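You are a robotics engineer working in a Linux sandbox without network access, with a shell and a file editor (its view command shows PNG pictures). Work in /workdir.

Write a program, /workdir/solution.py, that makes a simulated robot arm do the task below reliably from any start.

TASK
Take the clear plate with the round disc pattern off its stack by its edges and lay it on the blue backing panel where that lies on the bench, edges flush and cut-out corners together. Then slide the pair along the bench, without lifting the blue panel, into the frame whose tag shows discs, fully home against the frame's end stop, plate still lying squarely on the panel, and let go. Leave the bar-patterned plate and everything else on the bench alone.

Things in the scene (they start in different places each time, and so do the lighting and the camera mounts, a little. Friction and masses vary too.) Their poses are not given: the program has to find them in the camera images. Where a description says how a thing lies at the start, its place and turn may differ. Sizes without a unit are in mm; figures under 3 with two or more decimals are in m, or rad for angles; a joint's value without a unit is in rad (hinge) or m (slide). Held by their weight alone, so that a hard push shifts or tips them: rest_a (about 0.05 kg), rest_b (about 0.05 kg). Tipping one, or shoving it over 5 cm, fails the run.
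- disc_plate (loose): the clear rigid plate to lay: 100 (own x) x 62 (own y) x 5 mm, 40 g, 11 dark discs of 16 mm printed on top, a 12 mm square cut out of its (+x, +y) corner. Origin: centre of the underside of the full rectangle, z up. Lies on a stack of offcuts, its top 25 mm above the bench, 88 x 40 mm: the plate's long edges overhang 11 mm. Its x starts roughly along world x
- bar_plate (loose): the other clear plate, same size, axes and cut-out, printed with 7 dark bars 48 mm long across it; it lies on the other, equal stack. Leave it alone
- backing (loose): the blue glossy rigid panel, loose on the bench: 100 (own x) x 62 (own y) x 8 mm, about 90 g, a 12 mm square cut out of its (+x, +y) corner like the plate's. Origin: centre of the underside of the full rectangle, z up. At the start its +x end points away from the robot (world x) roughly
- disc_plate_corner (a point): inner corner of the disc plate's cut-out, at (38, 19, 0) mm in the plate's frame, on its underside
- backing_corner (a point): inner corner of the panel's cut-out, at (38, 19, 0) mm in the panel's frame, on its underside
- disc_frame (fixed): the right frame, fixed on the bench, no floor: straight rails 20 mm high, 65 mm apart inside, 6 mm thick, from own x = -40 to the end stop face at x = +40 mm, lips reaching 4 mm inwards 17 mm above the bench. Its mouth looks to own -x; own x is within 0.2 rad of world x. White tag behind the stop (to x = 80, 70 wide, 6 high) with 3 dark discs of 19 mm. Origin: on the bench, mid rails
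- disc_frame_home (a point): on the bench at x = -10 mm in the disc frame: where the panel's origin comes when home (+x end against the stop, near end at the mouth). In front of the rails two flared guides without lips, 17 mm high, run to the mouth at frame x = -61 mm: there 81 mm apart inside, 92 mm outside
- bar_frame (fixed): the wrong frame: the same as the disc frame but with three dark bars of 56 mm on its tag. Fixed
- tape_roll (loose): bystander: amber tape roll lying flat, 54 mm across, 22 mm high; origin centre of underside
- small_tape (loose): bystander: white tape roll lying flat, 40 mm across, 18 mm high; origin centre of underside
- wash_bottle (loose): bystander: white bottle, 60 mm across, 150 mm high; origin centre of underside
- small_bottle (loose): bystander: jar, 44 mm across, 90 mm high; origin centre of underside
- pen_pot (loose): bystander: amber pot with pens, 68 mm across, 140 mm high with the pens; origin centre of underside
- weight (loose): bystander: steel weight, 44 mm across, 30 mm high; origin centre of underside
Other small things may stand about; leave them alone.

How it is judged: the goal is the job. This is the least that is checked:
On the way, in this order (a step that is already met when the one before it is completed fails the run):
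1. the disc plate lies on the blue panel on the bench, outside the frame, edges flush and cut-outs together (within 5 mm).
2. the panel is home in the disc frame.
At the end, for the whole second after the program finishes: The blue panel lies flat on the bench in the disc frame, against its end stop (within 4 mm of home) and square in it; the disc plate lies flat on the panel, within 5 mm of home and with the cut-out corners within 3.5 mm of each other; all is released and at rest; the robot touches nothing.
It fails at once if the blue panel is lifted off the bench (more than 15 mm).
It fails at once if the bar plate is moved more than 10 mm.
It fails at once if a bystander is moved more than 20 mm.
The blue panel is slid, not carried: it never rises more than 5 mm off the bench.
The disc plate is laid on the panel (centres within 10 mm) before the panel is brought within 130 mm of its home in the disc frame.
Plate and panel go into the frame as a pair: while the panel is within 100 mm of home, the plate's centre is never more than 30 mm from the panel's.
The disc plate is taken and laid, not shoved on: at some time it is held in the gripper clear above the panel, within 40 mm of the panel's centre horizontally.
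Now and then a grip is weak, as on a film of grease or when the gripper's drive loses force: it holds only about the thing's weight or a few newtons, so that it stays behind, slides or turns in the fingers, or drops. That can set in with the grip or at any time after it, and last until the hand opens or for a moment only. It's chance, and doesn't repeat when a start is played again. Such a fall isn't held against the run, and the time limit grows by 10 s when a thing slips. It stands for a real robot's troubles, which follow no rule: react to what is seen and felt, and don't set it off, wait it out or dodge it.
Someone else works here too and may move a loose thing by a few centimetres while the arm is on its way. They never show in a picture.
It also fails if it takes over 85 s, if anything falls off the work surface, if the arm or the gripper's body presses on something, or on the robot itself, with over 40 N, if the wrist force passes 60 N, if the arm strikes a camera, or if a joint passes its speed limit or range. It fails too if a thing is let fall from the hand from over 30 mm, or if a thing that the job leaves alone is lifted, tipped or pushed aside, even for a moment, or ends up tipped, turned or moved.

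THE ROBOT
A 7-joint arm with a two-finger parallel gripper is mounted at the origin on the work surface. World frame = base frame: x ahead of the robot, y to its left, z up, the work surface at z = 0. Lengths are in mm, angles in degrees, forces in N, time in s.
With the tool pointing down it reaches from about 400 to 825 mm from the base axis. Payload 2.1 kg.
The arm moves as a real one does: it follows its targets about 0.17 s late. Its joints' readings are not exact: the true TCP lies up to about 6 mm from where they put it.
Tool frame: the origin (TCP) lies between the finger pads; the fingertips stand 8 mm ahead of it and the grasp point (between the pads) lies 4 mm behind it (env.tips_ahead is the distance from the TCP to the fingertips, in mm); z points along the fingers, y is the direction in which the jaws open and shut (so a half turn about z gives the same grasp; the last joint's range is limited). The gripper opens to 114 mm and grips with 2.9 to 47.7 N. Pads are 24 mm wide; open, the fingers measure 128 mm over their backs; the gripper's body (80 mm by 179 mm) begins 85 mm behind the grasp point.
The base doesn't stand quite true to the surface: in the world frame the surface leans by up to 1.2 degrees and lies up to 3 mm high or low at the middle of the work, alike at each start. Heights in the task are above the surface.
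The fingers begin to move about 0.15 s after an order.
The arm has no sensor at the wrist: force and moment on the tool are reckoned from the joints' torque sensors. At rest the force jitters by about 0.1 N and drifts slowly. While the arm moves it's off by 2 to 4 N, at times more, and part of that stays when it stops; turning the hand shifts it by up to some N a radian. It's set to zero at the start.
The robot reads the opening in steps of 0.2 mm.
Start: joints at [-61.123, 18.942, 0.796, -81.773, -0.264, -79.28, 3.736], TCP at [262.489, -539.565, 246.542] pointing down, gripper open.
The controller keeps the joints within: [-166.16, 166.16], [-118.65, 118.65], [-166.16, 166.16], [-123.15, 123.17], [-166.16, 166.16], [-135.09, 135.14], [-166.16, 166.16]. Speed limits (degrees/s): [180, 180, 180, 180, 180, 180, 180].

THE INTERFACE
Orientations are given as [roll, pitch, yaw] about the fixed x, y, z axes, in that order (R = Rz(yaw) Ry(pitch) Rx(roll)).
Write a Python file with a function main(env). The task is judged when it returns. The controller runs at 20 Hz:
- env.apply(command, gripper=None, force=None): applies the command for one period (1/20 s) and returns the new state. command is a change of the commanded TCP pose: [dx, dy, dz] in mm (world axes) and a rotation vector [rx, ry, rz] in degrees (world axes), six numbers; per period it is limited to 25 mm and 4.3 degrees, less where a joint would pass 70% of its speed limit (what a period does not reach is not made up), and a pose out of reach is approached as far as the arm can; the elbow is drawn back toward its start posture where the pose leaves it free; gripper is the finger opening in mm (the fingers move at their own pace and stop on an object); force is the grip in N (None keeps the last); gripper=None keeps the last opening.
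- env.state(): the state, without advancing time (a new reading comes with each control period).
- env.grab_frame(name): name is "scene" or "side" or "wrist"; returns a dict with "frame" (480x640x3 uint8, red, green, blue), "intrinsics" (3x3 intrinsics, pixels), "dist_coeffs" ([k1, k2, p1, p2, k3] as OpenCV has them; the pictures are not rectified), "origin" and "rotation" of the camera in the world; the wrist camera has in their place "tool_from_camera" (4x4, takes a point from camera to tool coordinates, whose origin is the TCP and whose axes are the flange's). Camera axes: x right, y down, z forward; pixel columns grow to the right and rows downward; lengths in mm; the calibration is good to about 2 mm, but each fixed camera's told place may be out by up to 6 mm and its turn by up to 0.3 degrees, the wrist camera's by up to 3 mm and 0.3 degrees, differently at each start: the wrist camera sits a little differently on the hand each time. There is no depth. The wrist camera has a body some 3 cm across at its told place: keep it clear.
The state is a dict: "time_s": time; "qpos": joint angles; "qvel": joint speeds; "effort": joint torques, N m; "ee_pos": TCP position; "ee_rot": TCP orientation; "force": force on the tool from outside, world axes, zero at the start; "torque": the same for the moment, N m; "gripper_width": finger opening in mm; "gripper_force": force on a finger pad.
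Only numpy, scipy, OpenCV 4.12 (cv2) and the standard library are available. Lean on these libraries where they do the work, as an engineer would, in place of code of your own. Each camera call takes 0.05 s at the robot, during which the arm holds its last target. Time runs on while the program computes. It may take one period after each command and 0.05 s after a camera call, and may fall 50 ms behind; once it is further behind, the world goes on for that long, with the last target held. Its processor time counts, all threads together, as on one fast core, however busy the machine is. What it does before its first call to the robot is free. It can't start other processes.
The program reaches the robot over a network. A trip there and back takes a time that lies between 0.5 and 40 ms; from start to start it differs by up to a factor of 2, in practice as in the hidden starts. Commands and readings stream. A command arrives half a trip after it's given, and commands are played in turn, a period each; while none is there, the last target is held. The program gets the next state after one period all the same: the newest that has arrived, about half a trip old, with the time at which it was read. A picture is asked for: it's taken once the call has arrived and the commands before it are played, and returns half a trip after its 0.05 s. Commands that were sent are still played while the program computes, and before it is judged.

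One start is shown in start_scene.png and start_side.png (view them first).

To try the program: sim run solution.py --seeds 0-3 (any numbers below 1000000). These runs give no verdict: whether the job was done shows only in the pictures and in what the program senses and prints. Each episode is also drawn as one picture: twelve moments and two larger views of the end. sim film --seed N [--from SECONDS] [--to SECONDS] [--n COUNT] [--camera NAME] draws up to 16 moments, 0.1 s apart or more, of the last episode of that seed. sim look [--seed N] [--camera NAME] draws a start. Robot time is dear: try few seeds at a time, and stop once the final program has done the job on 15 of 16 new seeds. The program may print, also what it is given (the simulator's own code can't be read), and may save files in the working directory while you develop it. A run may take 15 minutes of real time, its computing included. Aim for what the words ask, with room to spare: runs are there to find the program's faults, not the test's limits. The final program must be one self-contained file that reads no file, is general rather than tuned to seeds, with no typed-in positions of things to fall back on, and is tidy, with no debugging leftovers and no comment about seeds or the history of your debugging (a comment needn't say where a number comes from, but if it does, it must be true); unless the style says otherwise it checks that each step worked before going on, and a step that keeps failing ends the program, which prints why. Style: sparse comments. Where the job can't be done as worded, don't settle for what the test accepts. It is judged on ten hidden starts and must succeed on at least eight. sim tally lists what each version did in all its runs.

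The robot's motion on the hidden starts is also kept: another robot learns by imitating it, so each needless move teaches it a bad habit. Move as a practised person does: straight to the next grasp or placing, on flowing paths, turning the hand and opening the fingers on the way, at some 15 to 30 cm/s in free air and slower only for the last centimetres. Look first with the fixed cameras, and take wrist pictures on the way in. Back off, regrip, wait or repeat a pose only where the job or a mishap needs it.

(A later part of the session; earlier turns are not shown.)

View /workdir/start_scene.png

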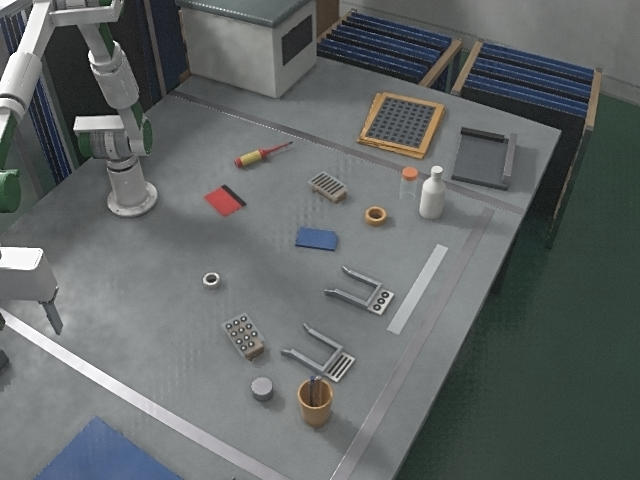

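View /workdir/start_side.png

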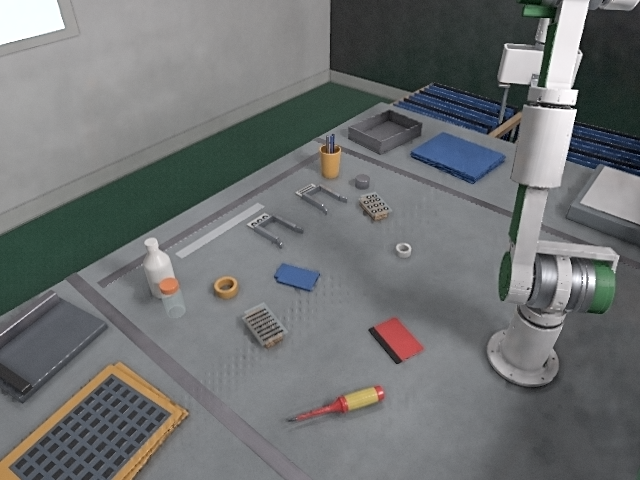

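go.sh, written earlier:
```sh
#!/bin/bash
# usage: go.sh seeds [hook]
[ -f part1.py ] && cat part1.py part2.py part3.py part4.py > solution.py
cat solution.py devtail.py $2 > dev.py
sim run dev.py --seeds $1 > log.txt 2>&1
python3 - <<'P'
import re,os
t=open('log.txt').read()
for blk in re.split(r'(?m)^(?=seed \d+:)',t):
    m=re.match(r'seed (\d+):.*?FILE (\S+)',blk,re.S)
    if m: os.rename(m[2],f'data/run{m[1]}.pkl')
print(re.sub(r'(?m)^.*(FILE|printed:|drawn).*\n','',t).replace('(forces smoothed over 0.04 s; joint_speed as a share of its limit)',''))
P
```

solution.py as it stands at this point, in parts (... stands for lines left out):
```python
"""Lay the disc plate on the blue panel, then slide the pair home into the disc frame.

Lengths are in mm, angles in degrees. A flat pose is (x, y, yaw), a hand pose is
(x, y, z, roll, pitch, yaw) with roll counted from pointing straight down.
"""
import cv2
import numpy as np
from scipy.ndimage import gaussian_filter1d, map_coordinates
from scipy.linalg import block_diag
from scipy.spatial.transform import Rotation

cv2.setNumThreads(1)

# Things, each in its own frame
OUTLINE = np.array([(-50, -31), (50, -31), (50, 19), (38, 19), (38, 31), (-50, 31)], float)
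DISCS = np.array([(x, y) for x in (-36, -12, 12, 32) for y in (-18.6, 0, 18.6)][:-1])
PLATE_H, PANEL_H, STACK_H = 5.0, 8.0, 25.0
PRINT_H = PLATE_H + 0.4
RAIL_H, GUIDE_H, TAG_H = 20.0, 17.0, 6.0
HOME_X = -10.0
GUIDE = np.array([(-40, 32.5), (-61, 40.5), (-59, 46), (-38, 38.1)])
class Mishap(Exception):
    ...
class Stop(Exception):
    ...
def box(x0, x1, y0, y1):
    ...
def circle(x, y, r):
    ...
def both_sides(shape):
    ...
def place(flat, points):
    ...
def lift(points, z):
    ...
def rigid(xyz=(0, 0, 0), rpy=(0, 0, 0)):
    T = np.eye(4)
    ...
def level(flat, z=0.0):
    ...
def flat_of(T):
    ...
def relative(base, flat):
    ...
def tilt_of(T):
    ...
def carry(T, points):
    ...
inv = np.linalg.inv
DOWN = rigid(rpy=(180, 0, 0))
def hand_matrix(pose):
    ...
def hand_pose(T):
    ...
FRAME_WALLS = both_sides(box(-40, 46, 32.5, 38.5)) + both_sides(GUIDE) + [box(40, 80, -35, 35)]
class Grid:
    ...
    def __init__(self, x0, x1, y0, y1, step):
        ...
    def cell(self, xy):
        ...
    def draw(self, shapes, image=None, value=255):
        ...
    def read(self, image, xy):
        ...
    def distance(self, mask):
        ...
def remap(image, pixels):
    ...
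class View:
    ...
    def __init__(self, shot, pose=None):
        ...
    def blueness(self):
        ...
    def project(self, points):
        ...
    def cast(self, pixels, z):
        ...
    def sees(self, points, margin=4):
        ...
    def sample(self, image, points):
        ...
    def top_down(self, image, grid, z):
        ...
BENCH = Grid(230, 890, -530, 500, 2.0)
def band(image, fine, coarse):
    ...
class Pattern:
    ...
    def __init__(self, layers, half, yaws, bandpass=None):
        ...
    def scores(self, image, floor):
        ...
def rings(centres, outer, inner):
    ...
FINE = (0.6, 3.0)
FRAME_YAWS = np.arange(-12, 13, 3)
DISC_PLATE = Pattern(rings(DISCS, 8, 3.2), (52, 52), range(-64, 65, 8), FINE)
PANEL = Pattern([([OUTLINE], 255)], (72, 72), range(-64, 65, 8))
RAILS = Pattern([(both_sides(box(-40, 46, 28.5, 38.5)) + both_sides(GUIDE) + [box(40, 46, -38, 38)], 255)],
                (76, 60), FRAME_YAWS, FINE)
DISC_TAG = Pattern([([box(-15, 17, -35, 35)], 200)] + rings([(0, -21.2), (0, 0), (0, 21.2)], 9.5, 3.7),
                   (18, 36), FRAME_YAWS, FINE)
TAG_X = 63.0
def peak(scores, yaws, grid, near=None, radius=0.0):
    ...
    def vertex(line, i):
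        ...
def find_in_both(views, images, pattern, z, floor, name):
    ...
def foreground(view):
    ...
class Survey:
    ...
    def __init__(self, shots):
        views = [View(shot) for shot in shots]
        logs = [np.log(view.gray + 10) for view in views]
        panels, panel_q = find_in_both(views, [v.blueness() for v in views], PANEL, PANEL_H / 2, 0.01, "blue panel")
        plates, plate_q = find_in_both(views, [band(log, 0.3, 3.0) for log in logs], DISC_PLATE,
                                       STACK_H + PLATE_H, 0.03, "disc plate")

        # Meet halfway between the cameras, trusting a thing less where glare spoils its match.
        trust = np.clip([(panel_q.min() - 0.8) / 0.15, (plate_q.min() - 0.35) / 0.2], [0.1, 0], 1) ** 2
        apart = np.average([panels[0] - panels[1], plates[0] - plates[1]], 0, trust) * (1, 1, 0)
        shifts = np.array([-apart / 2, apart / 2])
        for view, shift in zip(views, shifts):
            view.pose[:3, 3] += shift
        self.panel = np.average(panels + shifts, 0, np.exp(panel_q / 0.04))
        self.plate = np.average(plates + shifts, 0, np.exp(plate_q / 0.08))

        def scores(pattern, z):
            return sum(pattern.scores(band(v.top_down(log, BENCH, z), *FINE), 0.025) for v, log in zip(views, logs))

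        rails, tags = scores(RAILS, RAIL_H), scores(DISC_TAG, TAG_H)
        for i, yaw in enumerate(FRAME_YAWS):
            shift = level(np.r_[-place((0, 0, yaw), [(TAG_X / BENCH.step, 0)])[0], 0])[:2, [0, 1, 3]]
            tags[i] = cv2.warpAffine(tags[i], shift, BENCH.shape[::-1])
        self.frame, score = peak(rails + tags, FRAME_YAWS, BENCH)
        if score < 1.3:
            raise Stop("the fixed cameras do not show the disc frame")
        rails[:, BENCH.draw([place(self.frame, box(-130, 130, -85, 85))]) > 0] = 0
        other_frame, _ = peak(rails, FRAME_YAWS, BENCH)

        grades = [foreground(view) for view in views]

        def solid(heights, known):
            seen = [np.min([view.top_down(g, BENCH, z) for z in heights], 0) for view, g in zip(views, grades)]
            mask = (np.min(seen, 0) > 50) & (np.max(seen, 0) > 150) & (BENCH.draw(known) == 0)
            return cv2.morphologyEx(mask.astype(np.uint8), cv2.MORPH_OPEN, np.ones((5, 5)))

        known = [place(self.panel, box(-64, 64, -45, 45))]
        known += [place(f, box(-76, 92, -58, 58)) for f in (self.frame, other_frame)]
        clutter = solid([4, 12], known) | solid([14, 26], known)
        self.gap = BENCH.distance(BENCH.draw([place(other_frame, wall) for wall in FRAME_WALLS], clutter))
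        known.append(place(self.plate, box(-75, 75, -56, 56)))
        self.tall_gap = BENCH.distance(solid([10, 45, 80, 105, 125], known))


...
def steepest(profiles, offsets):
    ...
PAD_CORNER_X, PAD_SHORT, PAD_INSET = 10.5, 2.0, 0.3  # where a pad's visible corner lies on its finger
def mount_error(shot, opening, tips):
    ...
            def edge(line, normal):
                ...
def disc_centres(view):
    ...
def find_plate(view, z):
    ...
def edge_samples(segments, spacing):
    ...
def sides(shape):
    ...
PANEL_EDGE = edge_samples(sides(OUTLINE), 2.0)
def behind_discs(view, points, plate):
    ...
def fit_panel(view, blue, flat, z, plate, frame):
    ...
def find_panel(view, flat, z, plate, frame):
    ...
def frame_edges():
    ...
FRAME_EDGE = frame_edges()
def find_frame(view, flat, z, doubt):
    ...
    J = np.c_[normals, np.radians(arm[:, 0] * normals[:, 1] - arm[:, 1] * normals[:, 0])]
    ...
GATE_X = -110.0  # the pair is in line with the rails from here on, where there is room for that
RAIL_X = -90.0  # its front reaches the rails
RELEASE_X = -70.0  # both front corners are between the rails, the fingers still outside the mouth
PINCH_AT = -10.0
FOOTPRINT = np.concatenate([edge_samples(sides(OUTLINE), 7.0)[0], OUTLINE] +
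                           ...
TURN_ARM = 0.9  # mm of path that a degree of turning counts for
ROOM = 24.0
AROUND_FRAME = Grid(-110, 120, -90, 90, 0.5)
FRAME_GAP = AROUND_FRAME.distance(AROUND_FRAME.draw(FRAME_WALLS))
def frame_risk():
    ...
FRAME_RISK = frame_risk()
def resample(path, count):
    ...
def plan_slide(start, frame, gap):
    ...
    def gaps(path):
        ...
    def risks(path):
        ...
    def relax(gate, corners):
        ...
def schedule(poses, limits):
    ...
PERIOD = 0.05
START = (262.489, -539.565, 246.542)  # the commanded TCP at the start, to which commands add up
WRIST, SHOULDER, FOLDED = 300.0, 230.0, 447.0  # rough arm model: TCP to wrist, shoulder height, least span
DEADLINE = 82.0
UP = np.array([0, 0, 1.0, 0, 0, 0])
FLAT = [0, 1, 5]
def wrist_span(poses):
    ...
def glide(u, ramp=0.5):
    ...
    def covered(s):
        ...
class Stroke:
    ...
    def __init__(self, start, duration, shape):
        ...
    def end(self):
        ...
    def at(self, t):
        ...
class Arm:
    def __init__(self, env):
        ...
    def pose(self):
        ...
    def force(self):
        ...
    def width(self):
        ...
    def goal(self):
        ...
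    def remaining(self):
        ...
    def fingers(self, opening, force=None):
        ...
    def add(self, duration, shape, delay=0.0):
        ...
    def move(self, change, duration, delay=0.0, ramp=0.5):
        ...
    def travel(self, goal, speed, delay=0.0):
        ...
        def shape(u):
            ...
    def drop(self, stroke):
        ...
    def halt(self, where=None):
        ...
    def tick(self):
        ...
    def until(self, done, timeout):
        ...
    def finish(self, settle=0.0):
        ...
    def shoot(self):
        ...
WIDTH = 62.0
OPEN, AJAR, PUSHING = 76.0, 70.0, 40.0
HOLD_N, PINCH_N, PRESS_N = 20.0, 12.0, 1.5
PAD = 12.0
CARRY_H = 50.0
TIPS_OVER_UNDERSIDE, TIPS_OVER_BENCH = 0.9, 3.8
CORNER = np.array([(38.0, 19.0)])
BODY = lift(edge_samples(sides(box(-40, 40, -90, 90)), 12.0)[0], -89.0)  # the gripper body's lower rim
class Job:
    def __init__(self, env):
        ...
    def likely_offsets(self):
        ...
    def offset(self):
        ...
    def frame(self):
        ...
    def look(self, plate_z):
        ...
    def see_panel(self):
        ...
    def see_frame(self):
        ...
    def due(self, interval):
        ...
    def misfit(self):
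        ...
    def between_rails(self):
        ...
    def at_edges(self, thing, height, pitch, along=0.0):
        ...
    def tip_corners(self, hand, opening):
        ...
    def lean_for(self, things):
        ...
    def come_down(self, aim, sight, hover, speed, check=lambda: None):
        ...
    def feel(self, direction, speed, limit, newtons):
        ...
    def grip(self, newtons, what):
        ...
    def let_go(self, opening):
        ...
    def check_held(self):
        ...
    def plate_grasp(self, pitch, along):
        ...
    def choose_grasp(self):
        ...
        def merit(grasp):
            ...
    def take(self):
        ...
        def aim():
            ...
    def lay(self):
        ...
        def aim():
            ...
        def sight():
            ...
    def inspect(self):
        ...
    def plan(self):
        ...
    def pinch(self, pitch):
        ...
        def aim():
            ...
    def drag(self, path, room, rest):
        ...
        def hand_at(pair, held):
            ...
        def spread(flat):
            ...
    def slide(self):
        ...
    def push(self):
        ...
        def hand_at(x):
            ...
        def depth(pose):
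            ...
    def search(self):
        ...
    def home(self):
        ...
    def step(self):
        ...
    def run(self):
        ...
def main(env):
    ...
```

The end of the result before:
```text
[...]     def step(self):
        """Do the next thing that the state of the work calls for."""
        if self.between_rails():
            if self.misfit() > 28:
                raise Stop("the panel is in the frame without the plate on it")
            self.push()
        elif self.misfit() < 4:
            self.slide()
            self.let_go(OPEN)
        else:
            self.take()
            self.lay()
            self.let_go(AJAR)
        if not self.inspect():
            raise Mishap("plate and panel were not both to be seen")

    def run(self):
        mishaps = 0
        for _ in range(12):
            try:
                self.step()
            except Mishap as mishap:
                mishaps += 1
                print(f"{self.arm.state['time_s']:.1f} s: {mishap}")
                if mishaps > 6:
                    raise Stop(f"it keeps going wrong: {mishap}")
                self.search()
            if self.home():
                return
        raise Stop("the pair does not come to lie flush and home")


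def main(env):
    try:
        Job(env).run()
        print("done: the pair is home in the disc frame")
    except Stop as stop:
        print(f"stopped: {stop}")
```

```bash
cd /workdir && python3 - <<'E'
s=open('solution.py').read()
s=s.replace("from scipy.ndimage import gaussian_filter1d, map_coordinates\nfrom scipy.linalg import block_diag\n","from scipy.linalg import block_diag\nfrom scipy.ndimage import gaussian_filter1d, map_coordinates\n")
s=s.replace("if score < 1.3:","if score < 1.15:")
open('solution.py','w').write(s)
E
sim run solution.py --seeds 100-103
```

```text
seed 100: ran (16.52 s, 0.54 s of it while the program computed)
  peaks (forces smoothed over 0.04 s; joint_speed as a share of its limit): {'wrist_N': 8.92, 'joint_speed': 0.5}
  printed:
    done: the pair is home in the disc frame
seed 101: ran (14.17 s, 0.67 s of it while the program computed)
  peaks (forces smoothed over 0.04 s; joint_speed as a share of its limit): {'wrist_N': 7.57, 'joint_speed': 0.15}
  printed:
    done: the pair is home in the disc frame
seed 102: ran (22.17 s, 0.54 s of it while the program computed)
  peaks (forces smoothed over 0.04 s; joint_speed as a share of its limit): {'wrist_N': 8.51, 'joint_speed': 0.32}; upsets: ['backing was moved 26 mm at 2.5 s']
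  printed:
    9.0 s: plate and panel were not both to be seen
    15.0 s: plate and panel were not both to be seen
    done: the pair is home in the disc frame
seed 103: ran (15.24 s, 0.84 s of it while the program computed)
  peaks (forces smoothed over 0.04 s; joint_speed as a share of its limit): {'wrist_N': 8.77, 'joint_speed': 0.37}; upsets: ['backing was moved 18 mm at 2.5 s']
  printed:
    done: the pair is home in the disc frame
seed 100 drawn, picture: /workdir/pics/film_58_100.png
seed 101 drawn, picture: /workdir/pics/film_58_101.png
seed 102 drawn, picture: /workdir/pics/film_58_102.png
seed 103 drawn, picture: /workdir/pics/film_58_103.png
4 run
```

View /workdir/pics/film_58_102.png

```bash
cd /workdir && cat go.sh devtail.py ev.py pv.py
```

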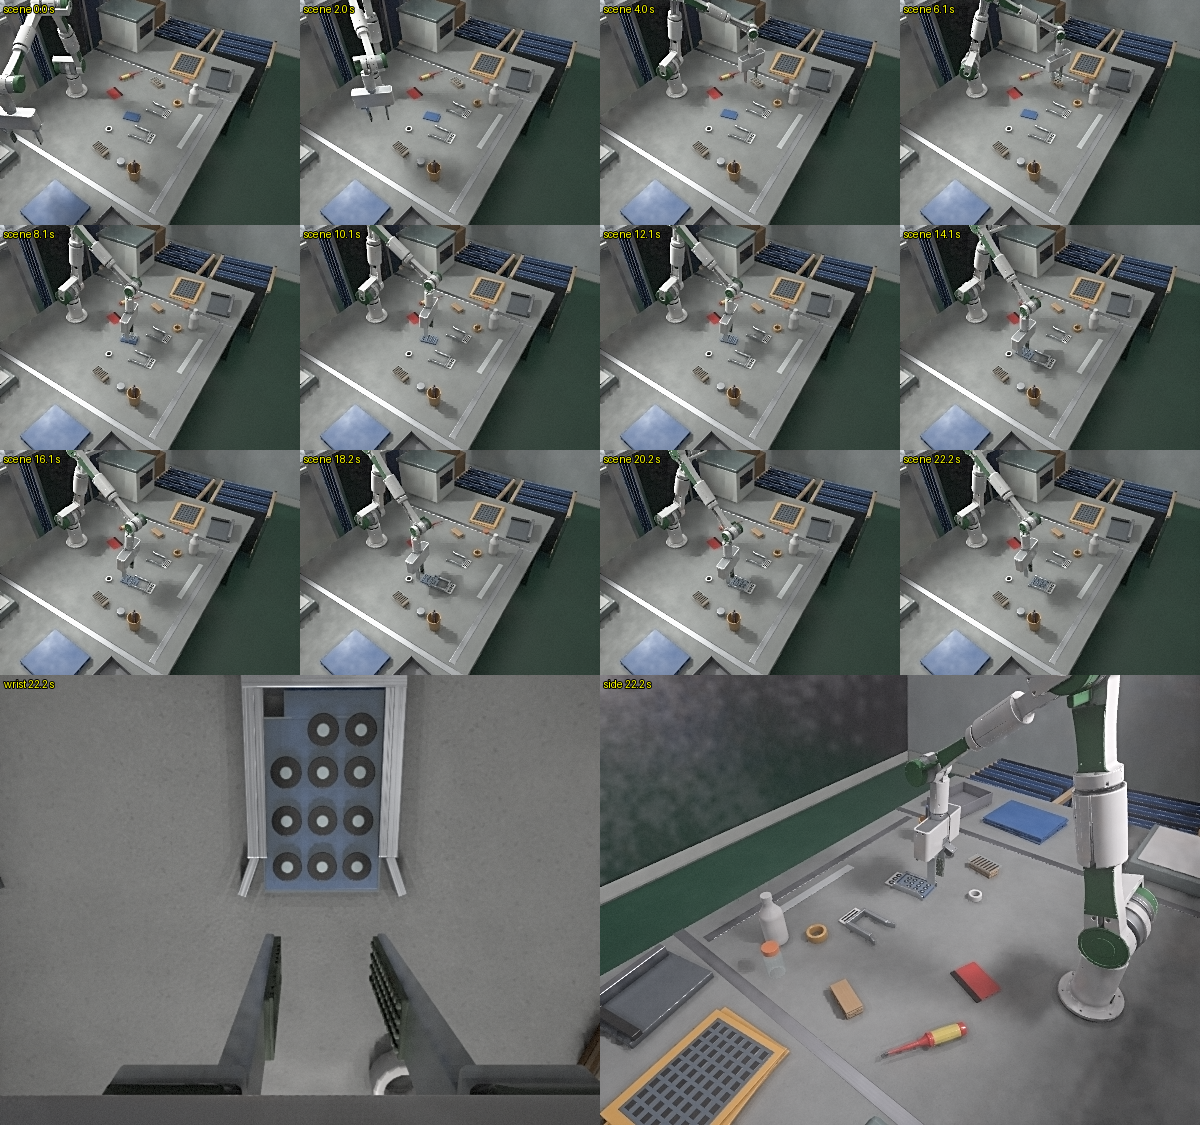

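```text
#!/bin/bash
# usage: go.sh seeds [hook]
[ -f part1.py ] && cat part1.py part2.py part3.py part4.py > solution.py
cat solution.py devtail.py $2 > dev.py
sim run dev.py --seeds $1 > log.txt 2>&1
python3 - <<'P'
import re,os
t=open('log.txt').read()
for blk in re.split(r'(?m)^(?=seed \d+:)',t):
    m=re.match(r'seed (\d+):.*?FILE (\S+)',blk,re.S)
    if m: os.rename(m[2],f'data/run{m[1]}.pkl')
print(re.sub(r'(?m)^.*(FILE|printed:|drawn).*\n','',t).replace('(forces smoothed over 0.04 s; joint_speed as a share of its limit)',''))
P


import pickle as _pk, time as _tm
_main = main
class _Env:
    def __init__(s, env): s.e=env; s.tips_ahead=env.tips_ahead; s.log=[]; s.pics=[]; s.ev=[]; s.job=None; s.phase=''
    def state(s): return s.e.state()
    def apply(s,c,**k):
        st=s.e.apply(c,**k); s.log.append((s.phase,np.array(c),k,st,s.job.arm.sent.copy() if s.job is not None and hasattr(s.job,'arm') else None)); return st
    def grab_frame(s,n):
        a=s.e.state(); f=s.e.grab_frame(n); s.pics.append([n,f,a,s.e.state(),s.phase,None]); return f
def main(env):
    E=_Env(env); np.set_printoptions(precision=1,suppress=True,linewidth=200)
    def wrap(name,after=None):
        f=getattr(Job,name)
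        def g(self,*a,**k):
            E.job=self; old=E.phase
            if after is None: E.phase=name; E.ev.append(f"{env.state()['time_s']:.2f} == {name}")
            try: r=f(self,*a,**k)
            finally: E.phase=old
            if after: E.ev.append(f"{env.state()['time_s']:.2f}   {name} {r} {after(self) if r else ''}")
            return r
        setattr(Job,name,g)
    for n in ('__init__','take','lay','pinch','slide','drag','push','search','grip','feel'): wrap(n)
    def lk(j):
        E.pics[-1][5]=j.view.pose.copy(); return f"{hand_pose(j.plate_seen@DOWN)} hand {hand_pose(j.hand)}"
    wrap('choose_grasp',lambda j:''); wrap('look',lk); wrap('see_panel',lambda j:f"{j.panel} z {j.bench:.1f} misfit {j.misfit():.1f} inframe {relative(j.frame,j.panel)}"); wrap('see_frame',lambda j:f"{j.frame} prior {j.survey.frame+j.offset}")
    if 'DEVHOOK' in globals(): DEVHOOK(E,env)
    try: _main(E)
    finally:
        j=E.job; t=env.state()['time_s']
        try: print(f"END t={t:.1f} panel {relative(j.frame,j.panel)} plate {relative(j.frame,flat_of(j.plate))} offs {list(j.offsets.values())} mount {None if j.mount is None else j.mount[:3,3]}")
        except Exception as e: print(e)
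        try:
            rm=[(BENCH.read(j.survey.tall_gap,carry(rigid(l[3]['ee_pos'],l[3]['ee_rot']),BODY)[:,:2]-j.offset[:2]).min().round(),l[0]) for l in E.log[::3] if l[3]['ee_pos'][2]<62]
            print('tall room',*min(rm),[e[-10:] for e in E.ev if 'choose' in e])
        except Exception as e: print(e)
        for n in ('scene','side'): E.grab_frame(n)
        f=f'data/r_{_tm.time_ns()}.pkl'; print('FILE',f); _pk.dump((E.log,E.pics,E.ev),open(f,'wb'))
import pickle,sys,numpy as np
np.set_printoptions(precision=1,suppress=True,linewidth=200)
log,pics,ev=pickle.load(open(f'data/run{sys.argv[1]}.pkl','rb'))
if len(sys.argv)==2: print('\n'.join(ev))
else:
    for ph,c,k,s,sent in log:
        if float(sys.argv[2])<=s['time_s']<=float(sys.argv[3]): print(f"{s['time_s']:.2f} {ph:6}",c[[0,1,2,5]],'sent',sent[:3] if sent is not None else '','pos',s['ee_pos'],'F',s['force'],f"w {s['gripper_width']:.1f} g {s['gripper_force']:.1f}",k or '')
import pickle,sys,numpy as np,cv2
log,pics,ev=pickle.load(open(f'data/run{sys.argv[1]}.pkl','rb'))
P=[p for p in pics if p[0]=='wrist' and float(sys.argv[2])<=p[3]['time_s']<=float(sys.argv[3])]
if len(P)>12: P=[P[int(i)] for i in np.linspace(0,len(P)-1,12)]
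I=[]
for p in P:
    o=p[1]['frame'][...,::-1].copy(); cv2.putText(o,f"{p[3]['time_s']:.2f} {p[4]}",(5,20),0,.7,(0,255,255),2); I.append(o)
I+=[I[0]*0]*(-len(I)%3)
cv2.imwrite('m.png',np.vstack([np.hstack(I[i:i+3]) for i in range(0,len(I),3)]))
```

```bash
cd /workdir && ./go.sh 102 && python3 ev.py 102 && python3 pv.py 102 7 18
```

View /workdir/m.png

```text
seed 102: ran (22.39 s, 0.44 s of it while the program computed)
  peaks : {'wrist_N': 8.16, 'joint_speed': 0.32}; upsets: ['backing was moved 26 mm at 2.4 s']
    9.0 s: plate and panel were not both to be seen
    15.1 s: plate and panel were not both to be seen
    done: the pair is home in the disc frame
    END t=20.9 panel [-9.3  0.   0.5] plate [-9.5 -0.6  0.1] offs [array([ 4.3, -2.9, -0. ]), array([-24.4,   7.3,  -0. ])] mount [-2.   0.5 -2.9]
    tall room 185.0 lay ['sp (4, 0) ']
1 run

0.00 == __init__
0.53 == take
0.53   choose_grasp (4, 0) 
3.90   look False 
4.12   look True [418.7 346.8  20.5  -0.2   0.4 -18.6] hand [413.  308.9  91.8  -0.3   3.7 -18.9]
4.43   look True [418.6 346.7  20.9   0.    0.5 -18.7] hand [413.7 348.2  83.    0.    4.  -17.4]
4.75   look True [418.5 347.2  21.   -0.2   0.3 -18.8] hand [421.3 347.3  62.7   0.2   3.9 -19.1]
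5.05 == grip
5.40 == lay
7.22   look True [444.9  96.9  51.4   0.3  -0.1   6.1] hand [444.1  96.5  59.8   0.2   3.8   6.1]
7.22   see_panel True [419.3   9.8  13.1] z -4.4 misfit 94.0 inframe [-142.6  113.9    7.1]
7.53   look True [446.3  31.1  51.1  -0.1  -0.2  12.2] hand [445.5  30.5  59.4   0.1   3.7  12.2]
7.53   see_panel True [418.9  10.4  13.1] z -4.5 misfit 47.5 inframe [-143.   114.6    7.2]
7.85   look True [424.9  14.1  43.2  -0.2  -0.2  13.6] hand [424.1  13.5  51.5   0.1   3.8  13.6]
7.85   see_panel True [420.6  10.6  13.2] z -3.3 misfit 38.5 inframe [-141.3  114.6    7.2]
8.17   look True [420.4  11.   18.3  -0.2  -0.   13.1] hand [419.7  10.4  26.7   0.    3.9  13. ]
8.17   see_panel True [420.7  10.7  13.3] z -2.1 misfit 12.4 inframe [-141.2  114.7    7.3]
8.27 == feel
8.98   look False 
8.98 == search
9.39   look False 
10.66   look True [420.3  10.8   4.2   0.3   0.8  13.1] hand [419.6  10.2 146.5   0.    0.1  13. ]
10.66   see_panel True [421.1  10.7  13.3] z -2.0 misfit 1.9 inframe [-140.8  114.7    7.3]
10.66   see_frame True [567.5 -90.4   4.7] prior [573.  -88.7   6. ]
10.66 == slide
10.75 == pinch
11.02   look True [420.4  10.9   4.3   0.    0.6  13.1] hand [419.8  10.1 147.5   0.    0.   13. ]
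11.02   see_panel True [421.1  10.7  13.3] z -2.1 misfit 1.6 inframe [-137.6  112.7    8.6]
11.02   see_frame True [567.4 -90.    4.9] prior [573.  -88.7   6. ]
11.32   look True [420.7  10.8   5.2  -0.2   0.9  13.1] hand [420.5  10.3 128.8  -0.    0.9  13.1]
11.32   see_panel True [421.6  10.8  13.3] z -0.4 misfit 2.4 inframe [-136.7  112.8    8.4]
11.32   see_frame True [568.1 -90.2   4.9] prior [573.  -88.7   6. ]
11.64   look True [420.6  10.9   4.8  -0.3   0.6  13.1] hand [414.7   8.9  76.3  -0.    4.3  13.1]
11.64   see_panel True [421.   10.7  13.2] z -2.0 misfit 1.2 inframe [-137.9  113.1    8.3]
11.64   see_frame False 
11.96   look True [420.8  10.9   4.8  -0.4   0.3  13.1] hand [412.1   8.5  42.1  -0.    5.8  13.1]
11.96   see_panel True [420.9  10.6  13.3] z -2.8 misfit 0.5 inframe [-138.   113.1    8.3]
11.96   see_frame False 
12.31 == grip
12.66 == drag
13.17   look False 
13.63   look True [437.8 -64.3   5.2  -0.3   0.3  -0.3] hand [427.1 -64.6   8.7  -0.    6.   -0.3]
13.63   see_frame False 
14.10   look True [461.1 -93.6   5.4  -0.4   0.1   0.3] hand [450.9 -94.    8.4  -0.1   6.    0.2]
14.10   see_frame True [568.6 -88.1   4.9] prior [573.  -88.7   6. ]
15.06   look False 
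15.06 == search
15.47   look False 
16.74   look True [496.9 -94.6   4.8  -0.4   0.6   4.5] hand [489.7 -94.6 147.1  -0.    0.1   4.5]
16.74   see_panel True [494.5 -94.5   4.4] z -1.7 misfit 2.3 inframe [-74.3  -0.   -0.5]
16.74   see_frame True [567.6 -88.6   4.7] prior [573.  -88.7   6. ]
16.74 == push
19.49 == feel
20.95   look True [558.6 -89.6   5.5   1.   -0.3   4.8] hand [490.8 -95.4  58.5  -0.   -0.3   4.5]
20.95   see_panel True [558.7 -89.    5.2] z -2.5 misfit 0.9 inframe [-8.9  0.3  0.5]
20.95   see_frame True [568.  -88.2   4.7] prior [573.  -88.7   6. ]
```

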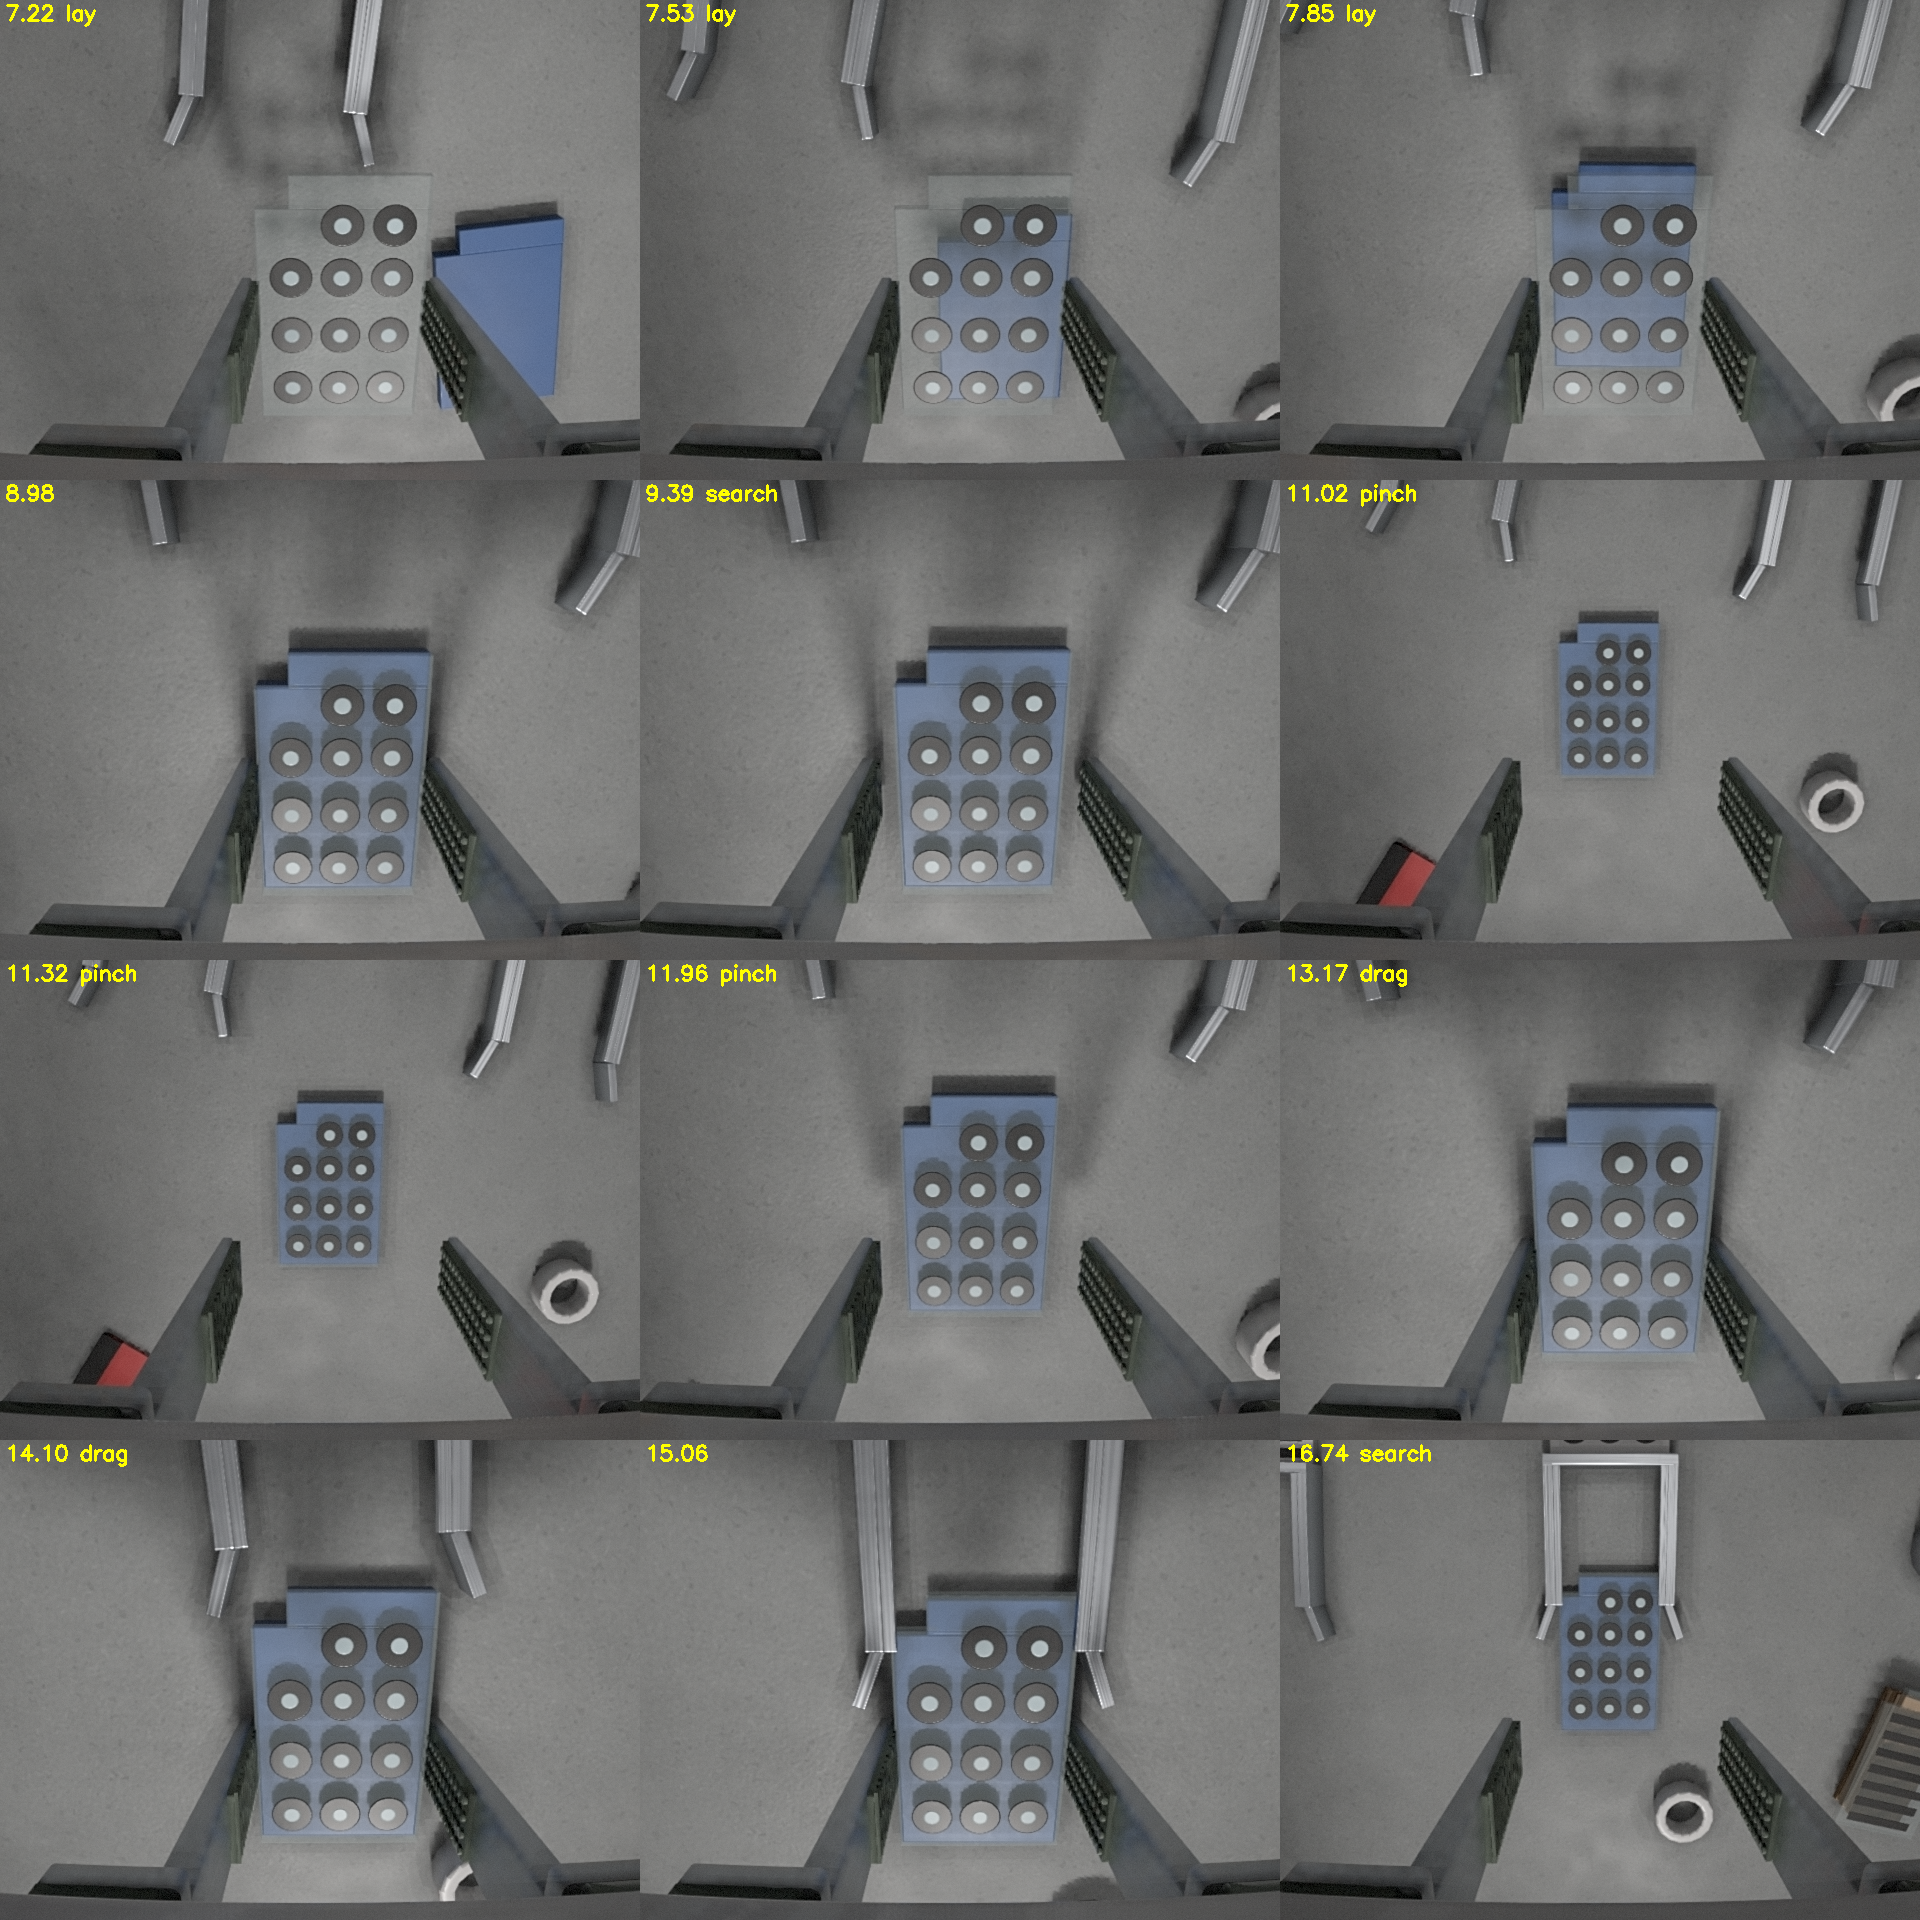

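```bash
cd /workdir && cat > dt.py <<'E'
import pickle,glob,time,numpy as np,cv2,solution as S
from solution import *
old=S.disc_centres
def new(view):
    gray = cv2.GaussianBlur(view.gray, (0, 0), 0.8)
    small = gray.astype(np.uint8)
    kernel = np.ones((19, 19), np.uint8)
    low, high = cv2.erode(small, kernel), cv2.dilate(small, kernel)
    found = np.zeros((0, 2))
    for share in SH:
        light = (small > cv2.addWeighted(low, 1 - share, high, share, 0)) & (high - low > CON)
        _, _, stats, centres = cv2.connectedComponentsWithStats(light.astype(np.uint8), connectivity=4)
        w, h, area = stats[:, 2:].T
        keep = (area > 25) & (area < 450) & (area > 0.62 * w * h) & (w < 1.6 * h) & (h < 1.6 * w)
        keep &= np.all(np.linalg.norm(centres[:, None] - found, axis=-1) > 6, 1)
        centres, radius = centres[keep], np.sqrt(area[keep] / np.pi)
        if len(centres):
            ring = remap(gray, centres[:, None] + 1.7 * radius[:, None, None] * circle(0, 0, 1))
            found = np.vstack([found, centres[ring.max(1) < RAT * remap(gray, centres[:, None])[:, 0]]])
    return found
V=[]
for f in sorted(glob.glob('data/run*.pkl')):
    log,pics,ev=pickle.load(open(f,'rb'))
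    for p in pics:
        if p[0]=='wrist' and len(p)>5 and p[5] is not None: V.append((f[8:-4],p[3]['time_s'],p[4],View(p[1],p[5]),p[3]['ee_pos'][2]))
print(len(V))
def run(fn):
    S.disc_centres=fn; R=[];t=time.process_time()
    for s,tt,ph,v,z in V:
        zz={'take':28,'lay':z-4}.get(ph,11)
        R.append((len(fn(v)),find_plate(v,zz)))
    return R,(time.process_time()-t)/len(V)
A,t=run(old); print('old',sum(r[1] is not None for r in A),np.bincount([r[0] for r in A]),t)
for SH,CON,RAT in (((.5,.8),22,.87),((.5,.8),14,.92),((.5,.72,.86),14,.93),((.5,.8),10,.95)):
    B,t=run(new); d=[np.linalg.norm(a[1][:3,3]-b[1][:3,3]) for a,b in zip(A,B) if a[1] is not None and b[1] is not None]
    print(SH,CON,RAT,sum(r[1] is not None for r in B),np.bincount([r[0] for r in B]),t,np.sort(d)[-4:].round(2),'lost',[v[:3] for v,a,b in zip(V,A,B) if a[1] is not None and b[1] is None])
    print('  102:',[b[0] for v,b in zip(V,B) if v[0]=='102'])
print([(v[0],round(v[1],1),v[2],b[0]) for v,b in zip(V,B) if b[1] is None])
E
python3 dt.py
```

```text
339
old 339 [  0   0   0   0   0   0   0   0   0   4  10 199  75  30  11   8   2] 0.011184472749262537
(0.5, 0.8) 22 0.87 339 [  0   0   0   0   0   0   0   0   0   4   8 194  80  32  11   8   2] 0.020864022504424776 [0.03 0.08 0.08 0.16] lost []
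  102: [9, 11, 11, 13, 12, 11, 11, 14, 13, 14, 12, 15, 13, 13, 16, 11]
(0.5, 0.8) 14 0.92 339 [  0   0   0   0   0   0   0   0   0   3   9 186  81  38  10  10   2] 0.028380670542772858 [0.03 0.08 0.08 0.16] lost []
  102: [9, 11, 11, 13, 12, 11, 11, 14, 13, 14, 12, 15, 13, 13, 16, 11]
(0.5, 0.72, 0.86) 14 0.93 339 [  0   0   0   0   0   0   0   0   0   3   8 168  91  38  15  13   3] 0.031761448525073746 [0.01 0.05 0.08 0.11] lost []
  102: [9, 11, 11, 13, 13, 12, 12, 14, 13, 15, 13, 15, 14, 13, 16, 11]
(0.5, 0.8) 10 0.95 339 [  0   0   0   0   0   0   0   0   0   2   9 156  96  50  11  12   2   1] 0.02210234073156343 [0.03 0.08 0.08 0.16] lost []
  102: [9, 12, 11, 13, 12, 11, 14, 14, 13, 14, 12, 15, 13, 14, 17, 12]
[]
```

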